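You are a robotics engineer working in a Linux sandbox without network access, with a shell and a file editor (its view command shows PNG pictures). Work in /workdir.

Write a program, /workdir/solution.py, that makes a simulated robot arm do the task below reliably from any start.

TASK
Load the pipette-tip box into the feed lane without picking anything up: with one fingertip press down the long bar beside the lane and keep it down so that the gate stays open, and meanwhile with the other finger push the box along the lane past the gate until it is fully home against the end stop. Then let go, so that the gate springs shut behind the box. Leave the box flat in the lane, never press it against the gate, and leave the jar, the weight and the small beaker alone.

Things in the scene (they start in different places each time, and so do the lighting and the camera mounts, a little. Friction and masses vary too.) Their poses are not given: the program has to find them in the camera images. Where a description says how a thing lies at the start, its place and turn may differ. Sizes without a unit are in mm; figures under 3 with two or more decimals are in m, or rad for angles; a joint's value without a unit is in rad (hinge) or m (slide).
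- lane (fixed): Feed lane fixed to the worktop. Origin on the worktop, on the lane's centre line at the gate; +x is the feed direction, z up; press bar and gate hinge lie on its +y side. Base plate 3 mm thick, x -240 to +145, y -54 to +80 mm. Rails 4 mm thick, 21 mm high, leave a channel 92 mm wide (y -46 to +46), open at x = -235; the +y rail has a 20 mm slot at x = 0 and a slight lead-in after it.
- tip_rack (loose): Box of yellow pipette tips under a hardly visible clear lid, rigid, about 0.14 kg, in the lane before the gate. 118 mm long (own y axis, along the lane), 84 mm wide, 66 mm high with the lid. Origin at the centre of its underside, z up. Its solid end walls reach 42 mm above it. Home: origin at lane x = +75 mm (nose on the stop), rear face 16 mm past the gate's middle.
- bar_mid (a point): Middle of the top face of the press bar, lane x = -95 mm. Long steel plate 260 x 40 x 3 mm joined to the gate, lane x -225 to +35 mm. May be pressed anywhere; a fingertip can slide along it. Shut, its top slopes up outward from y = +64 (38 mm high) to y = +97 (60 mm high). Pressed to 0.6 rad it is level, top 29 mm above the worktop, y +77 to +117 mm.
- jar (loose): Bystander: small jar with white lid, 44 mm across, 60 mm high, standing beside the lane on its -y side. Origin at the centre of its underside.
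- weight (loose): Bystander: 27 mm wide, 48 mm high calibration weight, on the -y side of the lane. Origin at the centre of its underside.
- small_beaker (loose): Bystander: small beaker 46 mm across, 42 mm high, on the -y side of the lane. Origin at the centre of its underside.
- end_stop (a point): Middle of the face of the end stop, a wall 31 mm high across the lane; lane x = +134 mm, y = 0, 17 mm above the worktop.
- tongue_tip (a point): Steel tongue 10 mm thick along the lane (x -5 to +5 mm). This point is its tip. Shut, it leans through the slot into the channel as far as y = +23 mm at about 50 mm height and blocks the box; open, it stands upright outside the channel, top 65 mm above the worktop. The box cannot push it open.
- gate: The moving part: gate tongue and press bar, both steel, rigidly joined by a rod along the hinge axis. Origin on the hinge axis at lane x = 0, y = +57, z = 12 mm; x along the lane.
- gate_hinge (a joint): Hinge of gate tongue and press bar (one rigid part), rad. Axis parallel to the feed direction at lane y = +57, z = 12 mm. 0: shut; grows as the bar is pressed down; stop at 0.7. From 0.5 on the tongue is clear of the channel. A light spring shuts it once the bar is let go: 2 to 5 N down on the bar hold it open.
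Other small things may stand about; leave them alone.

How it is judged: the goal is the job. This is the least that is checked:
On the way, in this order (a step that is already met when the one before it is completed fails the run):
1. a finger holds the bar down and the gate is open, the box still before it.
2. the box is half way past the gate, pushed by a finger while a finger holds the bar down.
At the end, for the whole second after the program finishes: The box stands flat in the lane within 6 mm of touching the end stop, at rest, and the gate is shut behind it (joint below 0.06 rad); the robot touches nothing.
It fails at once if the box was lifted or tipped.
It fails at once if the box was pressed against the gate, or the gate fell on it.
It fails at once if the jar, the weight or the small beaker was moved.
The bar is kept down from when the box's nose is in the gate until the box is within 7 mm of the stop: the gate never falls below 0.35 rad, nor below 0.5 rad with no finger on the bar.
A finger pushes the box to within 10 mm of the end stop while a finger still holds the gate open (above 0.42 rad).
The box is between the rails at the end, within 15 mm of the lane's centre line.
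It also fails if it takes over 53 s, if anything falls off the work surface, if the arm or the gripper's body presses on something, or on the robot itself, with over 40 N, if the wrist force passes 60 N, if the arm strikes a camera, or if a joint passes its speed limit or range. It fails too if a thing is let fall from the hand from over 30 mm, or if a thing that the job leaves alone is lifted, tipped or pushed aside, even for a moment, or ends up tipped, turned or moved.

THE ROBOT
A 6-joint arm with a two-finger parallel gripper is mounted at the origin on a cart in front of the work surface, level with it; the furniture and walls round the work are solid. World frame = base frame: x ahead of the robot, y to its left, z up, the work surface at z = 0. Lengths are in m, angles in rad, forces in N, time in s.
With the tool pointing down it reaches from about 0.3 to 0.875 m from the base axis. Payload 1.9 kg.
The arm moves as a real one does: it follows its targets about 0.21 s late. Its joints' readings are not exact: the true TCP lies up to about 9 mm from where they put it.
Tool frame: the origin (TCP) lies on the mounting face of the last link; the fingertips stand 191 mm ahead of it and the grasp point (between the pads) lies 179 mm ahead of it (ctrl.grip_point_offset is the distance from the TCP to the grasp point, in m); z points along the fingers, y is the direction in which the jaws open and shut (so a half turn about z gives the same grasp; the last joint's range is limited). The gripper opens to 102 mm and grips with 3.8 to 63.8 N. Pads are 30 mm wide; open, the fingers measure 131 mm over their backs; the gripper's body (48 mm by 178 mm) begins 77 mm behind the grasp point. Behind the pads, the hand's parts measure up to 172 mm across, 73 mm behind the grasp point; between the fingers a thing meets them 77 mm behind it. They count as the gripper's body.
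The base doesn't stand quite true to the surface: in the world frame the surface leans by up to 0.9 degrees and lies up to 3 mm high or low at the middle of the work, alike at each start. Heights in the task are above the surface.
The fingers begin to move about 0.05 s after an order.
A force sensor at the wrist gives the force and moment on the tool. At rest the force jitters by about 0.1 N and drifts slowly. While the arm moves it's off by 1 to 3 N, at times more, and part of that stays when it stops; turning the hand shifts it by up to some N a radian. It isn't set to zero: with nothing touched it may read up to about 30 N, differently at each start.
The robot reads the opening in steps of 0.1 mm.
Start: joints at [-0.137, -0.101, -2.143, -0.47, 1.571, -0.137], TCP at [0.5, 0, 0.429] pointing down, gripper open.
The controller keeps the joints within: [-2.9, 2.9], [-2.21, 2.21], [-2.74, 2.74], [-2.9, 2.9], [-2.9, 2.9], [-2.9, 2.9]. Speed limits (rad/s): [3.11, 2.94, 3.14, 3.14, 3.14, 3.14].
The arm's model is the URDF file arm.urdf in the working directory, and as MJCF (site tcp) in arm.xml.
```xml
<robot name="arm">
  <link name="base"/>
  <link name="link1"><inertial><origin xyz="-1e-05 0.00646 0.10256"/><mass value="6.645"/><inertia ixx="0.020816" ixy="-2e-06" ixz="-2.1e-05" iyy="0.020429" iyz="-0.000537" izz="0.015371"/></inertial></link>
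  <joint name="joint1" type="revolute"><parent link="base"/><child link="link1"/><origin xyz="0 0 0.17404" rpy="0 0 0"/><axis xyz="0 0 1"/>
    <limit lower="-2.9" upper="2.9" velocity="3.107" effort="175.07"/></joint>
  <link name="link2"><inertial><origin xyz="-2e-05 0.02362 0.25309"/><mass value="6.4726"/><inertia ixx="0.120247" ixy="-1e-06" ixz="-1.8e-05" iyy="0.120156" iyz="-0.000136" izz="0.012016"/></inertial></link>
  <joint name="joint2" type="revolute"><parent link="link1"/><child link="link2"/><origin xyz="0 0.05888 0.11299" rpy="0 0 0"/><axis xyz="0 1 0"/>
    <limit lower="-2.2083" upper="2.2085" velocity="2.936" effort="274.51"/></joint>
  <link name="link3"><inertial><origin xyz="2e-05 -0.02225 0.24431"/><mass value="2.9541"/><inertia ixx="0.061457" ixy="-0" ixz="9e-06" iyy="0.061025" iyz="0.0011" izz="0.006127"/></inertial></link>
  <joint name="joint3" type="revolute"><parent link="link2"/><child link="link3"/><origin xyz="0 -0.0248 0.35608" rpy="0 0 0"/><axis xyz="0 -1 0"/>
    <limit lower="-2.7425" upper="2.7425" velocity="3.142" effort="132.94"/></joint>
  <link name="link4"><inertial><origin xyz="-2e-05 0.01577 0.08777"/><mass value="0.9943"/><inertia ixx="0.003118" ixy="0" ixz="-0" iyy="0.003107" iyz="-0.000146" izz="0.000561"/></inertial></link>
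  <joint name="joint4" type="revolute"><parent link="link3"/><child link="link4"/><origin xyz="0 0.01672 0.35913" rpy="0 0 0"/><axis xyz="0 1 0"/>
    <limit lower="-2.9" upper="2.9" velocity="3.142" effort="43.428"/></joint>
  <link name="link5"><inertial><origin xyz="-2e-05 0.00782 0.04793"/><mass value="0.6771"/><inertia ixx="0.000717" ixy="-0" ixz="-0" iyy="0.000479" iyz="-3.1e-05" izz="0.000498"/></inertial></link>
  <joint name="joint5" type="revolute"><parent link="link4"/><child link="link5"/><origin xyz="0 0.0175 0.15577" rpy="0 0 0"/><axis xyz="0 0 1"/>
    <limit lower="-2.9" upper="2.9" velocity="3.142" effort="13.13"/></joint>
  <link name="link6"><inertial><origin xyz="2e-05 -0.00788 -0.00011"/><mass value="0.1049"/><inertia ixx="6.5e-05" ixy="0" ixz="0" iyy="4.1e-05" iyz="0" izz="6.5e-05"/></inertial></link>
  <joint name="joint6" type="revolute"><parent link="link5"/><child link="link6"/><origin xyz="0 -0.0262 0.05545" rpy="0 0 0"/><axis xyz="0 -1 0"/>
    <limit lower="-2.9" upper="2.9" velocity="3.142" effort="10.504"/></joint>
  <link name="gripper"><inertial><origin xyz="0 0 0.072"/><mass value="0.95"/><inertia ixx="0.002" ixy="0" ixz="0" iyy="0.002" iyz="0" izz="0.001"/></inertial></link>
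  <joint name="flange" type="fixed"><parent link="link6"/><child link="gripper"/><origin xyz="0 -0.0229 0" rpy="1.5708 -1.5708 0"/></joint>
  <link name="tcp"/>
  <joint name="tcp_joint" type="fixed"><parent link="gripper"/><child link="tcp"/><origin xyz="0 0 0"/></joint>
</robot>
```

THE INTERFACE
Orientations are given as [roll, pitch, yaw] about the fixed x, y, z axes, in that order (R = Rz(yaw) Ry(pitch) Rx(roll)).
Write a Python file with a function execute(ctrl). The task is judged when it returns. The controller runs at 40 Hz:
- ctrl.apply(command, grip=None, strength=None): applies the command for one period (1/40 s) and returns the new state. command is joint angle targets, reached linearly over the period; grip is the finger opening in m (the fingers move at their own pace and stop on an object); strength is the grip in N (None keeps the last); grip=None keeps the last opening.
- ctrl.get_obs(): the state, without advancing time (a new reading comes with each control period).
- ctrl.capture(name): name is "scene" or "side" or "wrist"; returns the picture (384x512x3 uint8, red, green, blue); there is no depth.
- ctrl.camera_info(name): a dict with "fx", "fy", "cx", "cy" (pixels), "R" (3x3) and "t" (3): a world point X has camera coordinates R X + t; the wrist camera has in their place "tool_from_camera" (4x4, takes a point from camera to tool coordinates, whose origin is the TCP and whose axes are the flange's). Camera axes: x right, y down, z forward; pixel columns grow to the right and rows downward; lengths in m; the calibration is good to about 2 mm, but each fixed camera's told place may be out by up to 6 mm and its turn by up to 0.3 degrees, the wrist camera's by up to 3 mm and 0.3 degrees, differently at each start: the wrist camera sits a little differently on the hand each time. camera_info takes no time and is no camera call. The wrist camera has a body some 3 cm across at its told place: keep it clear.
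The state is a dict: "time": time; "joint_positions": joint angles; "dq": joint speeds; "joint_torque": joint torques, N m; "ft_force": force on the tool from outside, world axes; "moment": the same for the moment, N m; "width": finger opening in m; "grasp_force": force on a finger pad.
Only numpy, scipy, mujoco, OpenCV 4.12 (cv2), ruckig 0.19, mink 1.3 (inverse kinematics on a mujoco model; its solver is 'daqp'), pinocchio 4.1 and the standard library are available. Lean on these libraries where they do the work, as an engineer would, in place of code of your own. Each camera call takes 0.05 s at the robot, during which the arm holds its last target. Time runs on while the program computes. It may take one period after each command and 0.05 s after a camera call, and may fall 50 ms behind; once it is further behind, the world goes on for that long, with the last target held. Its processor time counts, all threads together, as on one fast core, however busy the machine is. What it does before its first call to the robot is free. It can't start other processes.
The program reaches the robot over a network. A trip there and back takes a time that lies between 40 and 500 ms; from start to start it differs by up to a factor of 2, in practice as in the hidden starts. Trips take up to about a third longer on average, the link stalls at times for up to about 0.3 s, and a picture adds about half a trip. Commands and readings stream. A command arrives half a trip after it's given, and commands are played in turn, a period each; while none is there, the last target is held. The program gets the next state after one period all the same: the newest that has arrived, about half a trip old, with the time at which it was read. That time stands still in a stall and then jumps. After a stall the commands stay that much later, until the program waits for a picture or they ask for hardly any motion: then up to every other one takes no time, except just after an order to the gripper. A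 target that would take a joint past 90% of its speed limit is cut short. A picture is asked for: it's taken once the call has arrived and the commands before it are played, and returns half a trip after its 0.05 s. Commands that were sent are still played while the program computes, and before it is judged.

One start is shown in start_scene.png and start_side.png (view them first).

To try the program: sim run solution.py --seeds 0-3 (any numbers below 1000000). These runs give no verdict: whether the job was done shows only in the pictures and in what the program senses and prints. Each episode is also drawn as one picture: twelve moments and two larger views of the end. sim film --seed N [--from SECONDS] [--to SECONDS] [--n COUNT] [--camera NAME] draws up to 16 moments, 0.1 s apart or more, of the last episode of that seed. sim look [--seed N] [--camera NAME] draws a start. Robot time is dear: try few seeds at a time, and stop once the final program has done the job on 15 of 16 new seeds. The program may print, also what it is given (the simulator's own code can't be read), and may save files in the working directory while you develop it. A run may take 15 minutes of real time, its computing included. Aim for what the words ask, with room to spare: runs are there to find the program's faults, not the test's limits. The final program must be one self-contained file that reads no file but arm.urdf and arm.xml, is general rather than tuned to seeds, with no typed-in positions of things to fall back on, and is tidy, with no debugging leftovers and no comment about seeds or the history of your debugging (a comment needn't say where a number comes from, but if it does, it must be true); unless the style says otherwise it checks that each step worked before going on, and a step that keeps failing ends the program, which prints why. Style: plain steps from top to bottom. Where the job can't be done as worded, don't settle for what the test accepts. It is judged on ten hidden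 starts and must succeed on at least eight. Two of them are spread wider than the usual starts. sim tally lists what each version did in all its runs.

View /workdir/start_scene.png

View /workdir/start_side.png

```bash
cd /workdir; ls -la; cat arm.xml; sim --help; nproc; python -V
```

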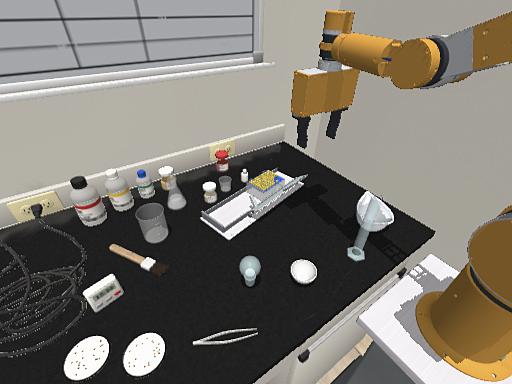

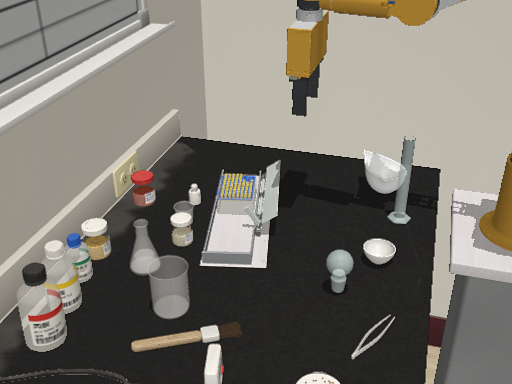

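```text
total 540
drwxr-xr-x  3 agent agent   4096 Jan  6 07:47 .
drwxr-xr-x 23 root  root    4096 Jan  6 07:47 ..
-rw-r--r--  1 agent agent   3049 Jan  1  1970 arm.urdf
-rw-r--r--  1 agent agent   2086 Jan  1  1970 arm.xml
drwxr-xr-x  2 agent agent   4096 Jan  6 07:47 pics
-rw-r--r--  1 agent agent 293246 Jan  1  1970 start_scene.png
-rw-r--r--  1 agent agent 235143 Jan  1  1970 start_side.png
<mujoco model="arm">
  <compiler angle="radian" eulerseq="XYZ"/>
  <worldbody>
    <body name="link1" pos="0 0 0.17404" euler="0 0 0">
      <joint name="joint1" axis="0 0 1" range="-2.9 2.9" armature="6.65"/>
      <inertial pos="-1e-05 0.00646 0.10256" mass="6.645" fullinertia="0.020816 0.020429 0.015371 -2e-06 -2.1e-05 -0.000537"/>
      <body name="link2" pos="0 0.05888 0.11299" euler="0 0 0">
        <joint name="joint2" axis="0 1 0" range="-2.2083 2.2085" armature="11.3"/>
        <inertial pos="-2e-05 0.02362 0.25309" mass="6.4726" fullinertia="0.120247 0.120156 0.012016 -1e-06 -1.8e-05 -0.000136"/>
        <body name="link3" pos="0 -0.0248 0.35608" euler="0 0 0">
          <joint name="joint3" axis="0 -1 0" range="-2.7425 2.7425" armature="2.36"/>
          <inertial pos="2e-05 -0.02225 0.24431" mass="2.9541" fullinertia="0.061457 0.061025 0.006127 -0 9e-06 0.0011"/>
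          <body name="link4" pos="0 0.01672 0.35913" euler="0 0 0">
            <joint name="joint4" axis="0 1 0" range="-2.9 2.9" armature="0.246"/>
            <inertial pos="-2e-05 0.01577 0.08777" mass="0.9943" fullinertia="0.003118 0.003107 0.000561 0 -0 -0.000146"/>
            <body name="link5" pos="0 0.0175 0.15577" euler="0 0 0">
              <joint name="joint5" axis="0 0 1" range="-2.9 2.9" armature="0.0996"/>
              <inertial pos="-2e-05 0.00782 0.04793" mass="0.6771" fullinertia="0.000717 0.000479 0.000498 -0 -0 -3.1e-05"/>
              <body name="link6" pos="0 -0.0262 0.05545" euler="0 0 0">
                <joint name="joint6" axis="0 -1 0" range="-2.9 2.9" armature="0.0619"/>
                <inertial pos="2e-05 -0.00788 -0.00011" mass="0.1049" fullinertia="6.5e-05 4.1e-05 6.5e-05 0 0 0"/>
                <body name="gripper" pos="0 -0.0229 0" euler="1.5708 -1.5708 0">
                  <inertial pos="0 0 0.072" mass="0.95" diaginertia="0.002 0.002 0.001"/>
                  <site name="tcp" pos="0 0 0"/>
                </body>
              </body>
            </body>
          </body>
        </body>
      </body>
    </body>
  </worldbody>
</mujoco>usage: sim [-h] {run,look,film,tally} ...

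positional arguments:
  {run,look,film,tally}

options:
  -h, --help            show this help message and exit
4
Python 3.13.15
```

```bash
cd /workdir; sim run --help; sim look --help; sim film --help; for s in 0 1 2 3; do sim look --seed $s; done; sim look --seed 0 --camera wrist; ls pics
```

```text
usage: sim run [-h] [--seeds SEEDS] [--film] program

positional arguments:
  program

options:
  -h, --help     show this help message and exit
  --seeds SEEDS
  --film
usage: sim look [-h] [--seed SEED] [--camera CAMERA]

options:
  -h, --help       show this help message and exit
  --seed SEED
  --camera CAMERA
usage: sim film [-h] [--seed SEED] [--from START] [--to STOP] [--n N]
                [--camera CAMERA]

options:
  -h, --help       show this help message and exit
  --seed SEED
  --from START
  --to STOP
  --n N
  --camera CAMERA
picture: /workdir/pics/look_1.png
picture: /workdir/pics/look_2.png
picture: /workdir/pics/look_3.png
picture: /workdir/pics/look_4.png
picture: /workdir/pics/look_5.png
look_1.png
look_2.png
look_3.png
look_4.png
look_5.png
```

View /workdir/pics/look_1.png

View /workdir/pics/look_2.png

View /workdir/pics/look_3.png

View /workdir/pics/look_4.png

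View /workdir/pics/look_5.png

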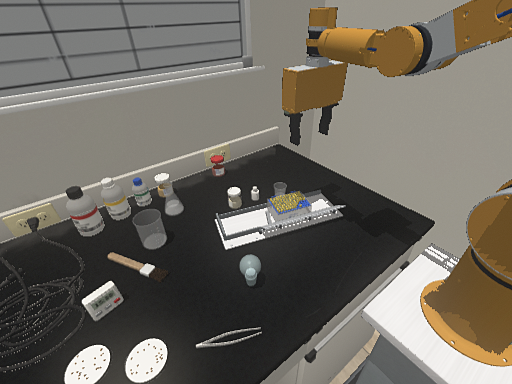

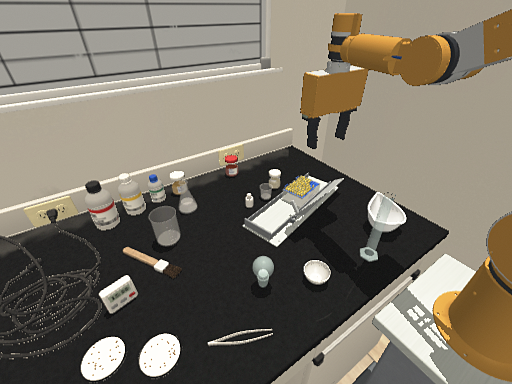

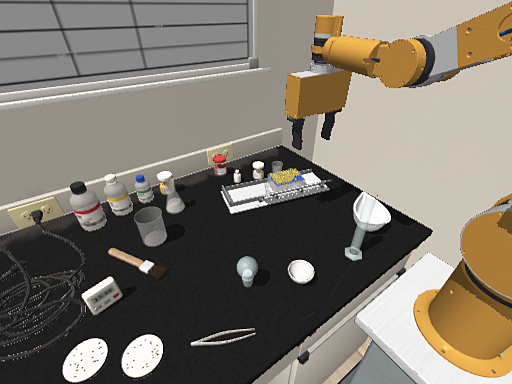

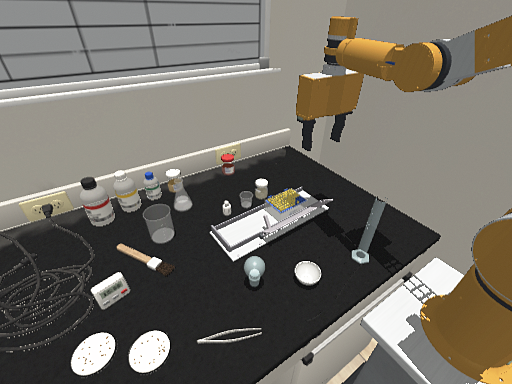

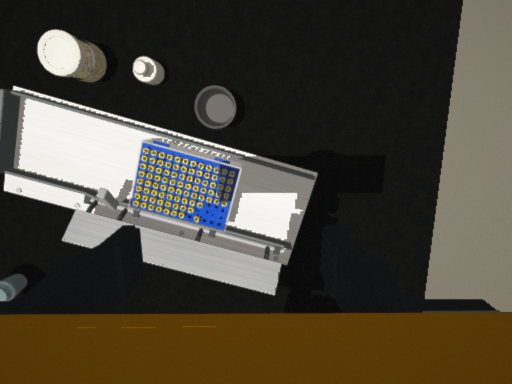

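```bash
mkdir -p /workdir/dev && cd /workdir && cat > dev/survey.py <<'E'
import numpy as np, mujoco, cv2, pickle, time
from scipy.spatial.transform import Rotation as Rot
m=mujoco.MjModel.from_xml_path('arm.xml'); d=mujoco.MjData(m)
def fk(q):
    d.qpos[:]=q; mujoco.mj_kinematics(m,d); mujoco.mj_comPos(m,d)
    T=np.eye(4); T[:3,:3]=d.site_xmat[0].reshape(3,3); T[:3,3]=d.site_xpos[0]; return T
def ik(T,q):
    q=q.copy()
    for i in range(50):
        C=fk(q); e=np.r_[T[:3,3]-C[:3,3],Rot.from_matrix(T[:3,:3]@C[:3,:3].T).as_rotvec()]
        if np.linalg.norm(e)<1e-7: break
        J=np.zeros((6,6)); mujoco.mj_jacSite(m,d,J[:3],J[3:],0)
        q+=np.linalg.solve(J.T@J+1e-6*np.eye(6),J.T@e)*0.7
    return q
def execute(ctrl):
    np.set_printoptions(precision=4,suppress=True)
    o=ctrl.get_obs(); print(o); q=np.array(o['joint_positions']); T0=fk(q); print(T0)
    out=[]; log=[]
    def snap(n):
        t=ctrl.get_obs()['time']; im=ctrl.capture(n); o=ctrl.get_obs(); print(n,t,o['time'])
        out.append(dict(name=n,im=im,info=ctrl.camera_info(n),T=fk(o['joint_positions']),o=o))
    for n in ('scene','side','wrist'): print(ctrl.camera_info(n)); snap(n)
    def go(T,dur,grip=None):
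        nonlocal q
        q1=ik(T,q); N=int(dur*40)
        for i in range(N+30):
            s=min(1,(i+1)/N); s=s**3*(10-15*s+6*s*s); c=q+(q1-q)*s
            o=ctrl.apply(c,grip); log.append((c,o))
        q=q1
    for dp,yaw,g in (((0.05,0,0.05),0,None),((0.05,0.08,-0.07),0,0.0),((0.05,-0.08,-0.07),0,0.1),((0.05,0,-0.07),np.pi/2,0.09),((0.05,0,-0.07),-np.pi/2,0.09)):
        T=T0.copy(); T[:3,3]+=dp; T[:3,:3]=Rot.from_euler('z',yaw).as_matrix()@T0[:3,:3]
        go(T,2.5 if yaw else 1.2,g); snap('wrist')
        if yaw: snap('side'); snap('scene')
    pickle.dump((out,log),open('dev/survey.pkl','wb'))
E
sim run dev/survey.py --seeds 0
```

```text
seed 0: ran (15.32 s)
  peaks (forces smoothed over 0.04 s; joint_speed as a share of its limit): {'wrist_N': 0.66, 'joint_speed': 0.73}
  printed:
    {'time': 0.0, 'joint_positions': array([-0.137 , -0.1009, -2.1434, -0.4698,  1.5708, -0.137 ]), 'dq': array([ 0.0018, -0.0011, -0.0038, -0.0009, -0.0028, -0.    ]), 'joint_torque': array([  0.1008, -15.536 ,  19.3584,  -4.535 ,  -0.001 ,   0.0117]), 'ft_force': array([ 3.1008,  5.8699, -9.8264]), 'moment': array([ 0.1106, -0.0798, -0.0117]), 'grasp_force': 0.0, 'width': 0.102003}
    [[ 1.     -0.     -0.0019  0.4999]
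     [-0.     -1.      0.0003  0.    ]
     [-0.0019 -0.0003 -1.      0.4286]
     [ 0.      0.      0.      1.    ]]
    {'fx': 259.8616293510512, 'fy': 259.8616293510512, 'cx': 259.41348569064854, 'cy': 192.76610415794858, 'R': array([[-0.6089, -0.7931, -0.0143],
           [-0.4571,  0.3655, -0.8109],
           [ 0.6483, -0.4872, -0.5851]]), 't': array([0.44  , 0.267 , 0.5572])}
    scene 0.0 0.1
    {'fx': 603.7225695019335, 'fy': 603.7225695019335, 'cx': 255.30830571506345, 'cy': 192.3507267635596, 'R': array([[-0.9556, -0.2945, -0.0048],
           [-0.1403,  0.4695, -0.8717],
           [ 0.2589, -0.8324, -0.49  ]]), 't': array([0.5902, 0.0803, 1.3151])}
    side 0.1 0.2417
    {'fx': 319.44742809534034, 'fy': 319.44742809534034, 'cx': 257.48874966180233, 'cy': 198.60328125156593, 'tool_from_camera': array([[ 0.0004, -0.9678, -0.2519,  0.0726],
           [ 1.    ,  0.0002,  0.0011,  0.0158],
           [-0.001 , -0.2519,  0.9678,  0.0196],
           [ 0.    ,  0.    ,  0.    ,  1.    ]])}
    wrist 0.2417 0.3667
    wrist 2.325 2.4667
    wrist 4.4167 4.575
    wrist 6.525 6.6667
    wrist 9.9167 10.0667
    side 10.0667 10.2
    scene 10.2 10.3417
    wrist 13.5917 13.7333
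    side 13.7333 13.85
    scene 13.85 13.9917
seed 0 drawn, picture: /workdir/pics/film_1_0.png
1 run
```

```bash
cd /workdir && cat > dev/v.py <<'E'
import pickle,cv2,numpy as np
out,log=pickle.load(open('dev/survey.pkl','rb'))
w=[o['im'] for o in out if o['name']=='wrist']
cv2.imwrite('dev/a.png',np.vstack([np.hstack(w[:3]),np.hstack(w[3:])])[...,::-1])
s=[o['im'] for o in out if o['name']=='side']
cv2.imwrite('dev/b.png',cv2.resize(np.hstack([x[:300,130:400] for x in s]),None,fx=2.4,fy=2.4,interpolation=cv2.INTER_CUBIC)[...,::-1])
cv2.imwrite('dev/c.png',cv2.resize(w[2],None,fx=3,fy=3,interpolation=cv2.INTER_CUBIC)[...,::-1])
for c,o in log[:80:3]: print(round(o['time'],3),np.round(c[2],4),np.round(o['joint_positions'][2],4),np.round(o['ft_force'],2))
E
python dev/v.py
```

View /workdir/dev/a.png

View /workdir/dev/b.png

View /workdir/dev/c.png

```text
0.392 -2.1434 -2.1434 [ 3.14  5.91 -9.85]
0.467 -2.1422 -2.1434 [ 2.99  5.91 -9.72]
0.55 -2.1377 -2.1434 [ 3.05  5.69 -9.9 ]
0.625 -2.1285 -2.1434 [ 3.    5.89 -9.86]
0.692 -2.1142 -2.1428 [ 2.66  6.01 -9.93]
0.775 -2.095 -2.1382 [ 2.38  6.06 -9.9 ]
0.833 -2.0719 -2.1321 [ 2.47  5.7  -9.67]
0.908 -2.046 -2.1225 [  2.89   5.65 -10.37]
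0.992 -2.0191 -2.1081 [  2.88   6.22 -10.4 ]
1.075 -1.9927 -2.0879 [ 2.61  6.43 -9.96]
1.142 -1.9685 -2.0682 [  3.07   6.33 -10.05]
1.217 -1.9479 -2.0439 [  3.65   6.19 -10.52]
1.3 -1.9319 -2.016 [  2.22   5.76 -10.01]
1.375 -1.921 -1.9916 [  3.05   6.65 -10.55]
1.45 -1.915 -1.9692 [ 3.14  5.36 -9.78]
1.525 -1.913 -1.9504 [ 2.77  6.22 -9.5 ]
1.592 -1.9128 -1.9373 [ 3.01  6.35 -9.49]
1.675 -1.9128 -1.9259 [ 3.03  5.93 -9.87]
1.742 -1.9128 -1.9204 [ 3.25  6.11 -9.74]
1.825 -1.9128 -1.9167 [ 3.21  5.97 -9.85]
1.9 -1.9128 -1.915 [  3.27   6.14 -10.07]
1.975 -1.9128 -1.9142 [  3.16   5.84 -10.08]
2.05 -1.9128 -1.9136 [  3.22   5.94 -10.28]
2.125 -1.9128 -1.9133 [  2.98   6.05 -10.27]
2.2 -1.9128 -1.9131 [  2.95   6.1  -10.26]
2.275 -1.9128 -1.913 [  3.05   6.35 -10.23]
2.475 -1.9128 -1.9129 [  3.04   6.04 -10.44]
```

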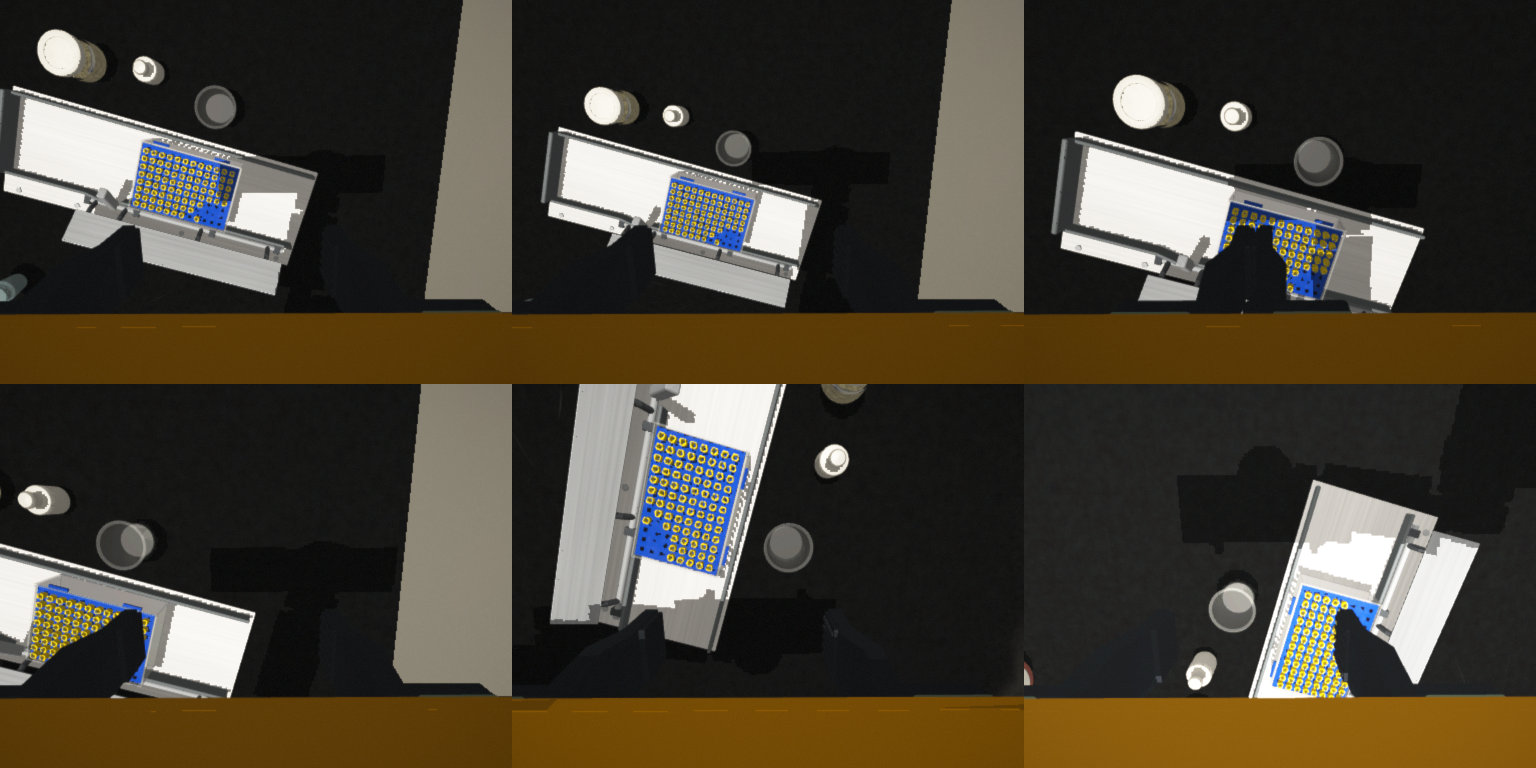

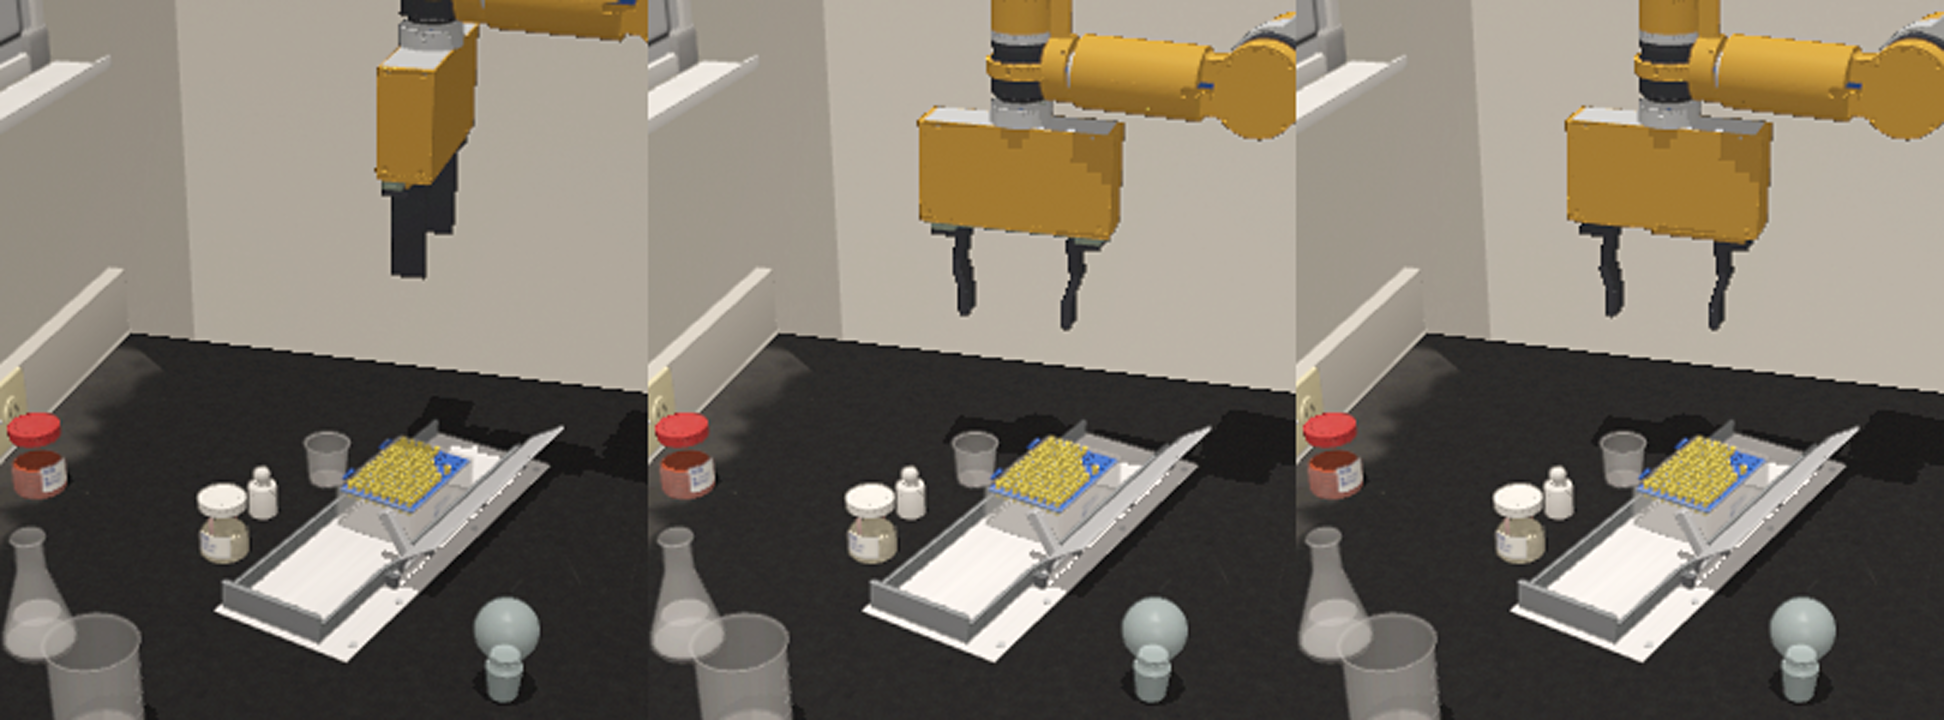

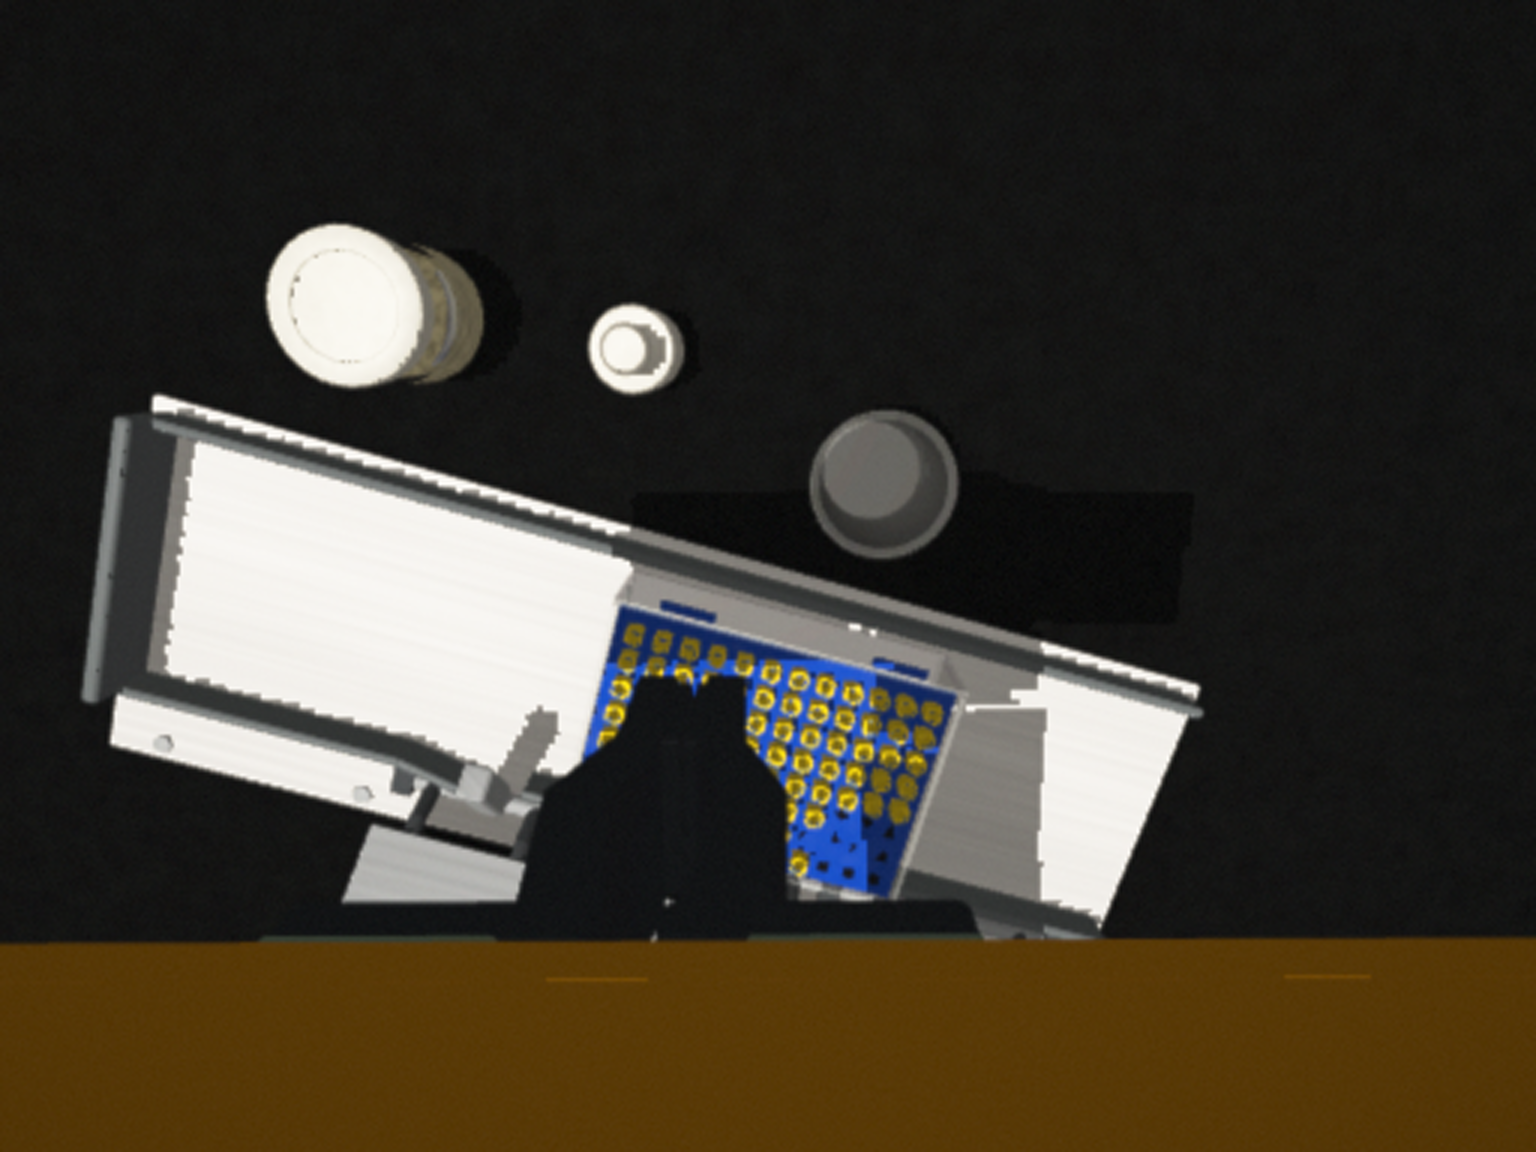

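```bash
cd /workdir; rm pics/look_*; for s in $(seq 1 16); do sim look --seed $s --camera wrist; done | awk '{print $2}' > dev/lw.txt; for s in $(seq 1 16); do sim look --seed $s --camera side; done | awk '{print $2}' > dev/ls.txt; python - <<'E'
import cv2,numpy as np
for n in ('lw','ls'):
    w=[cv2.imread(l.strip()) for l in open(f'dev/{n}.txt')]
    cv2.imwrite(f'dev/{n}.png',np.vstack([np.hstack(w[i:i+4]) for i in range(0,16,4)]))
E
```

View /workdir/dev/lw.png

View /workdir/dev/ls.png

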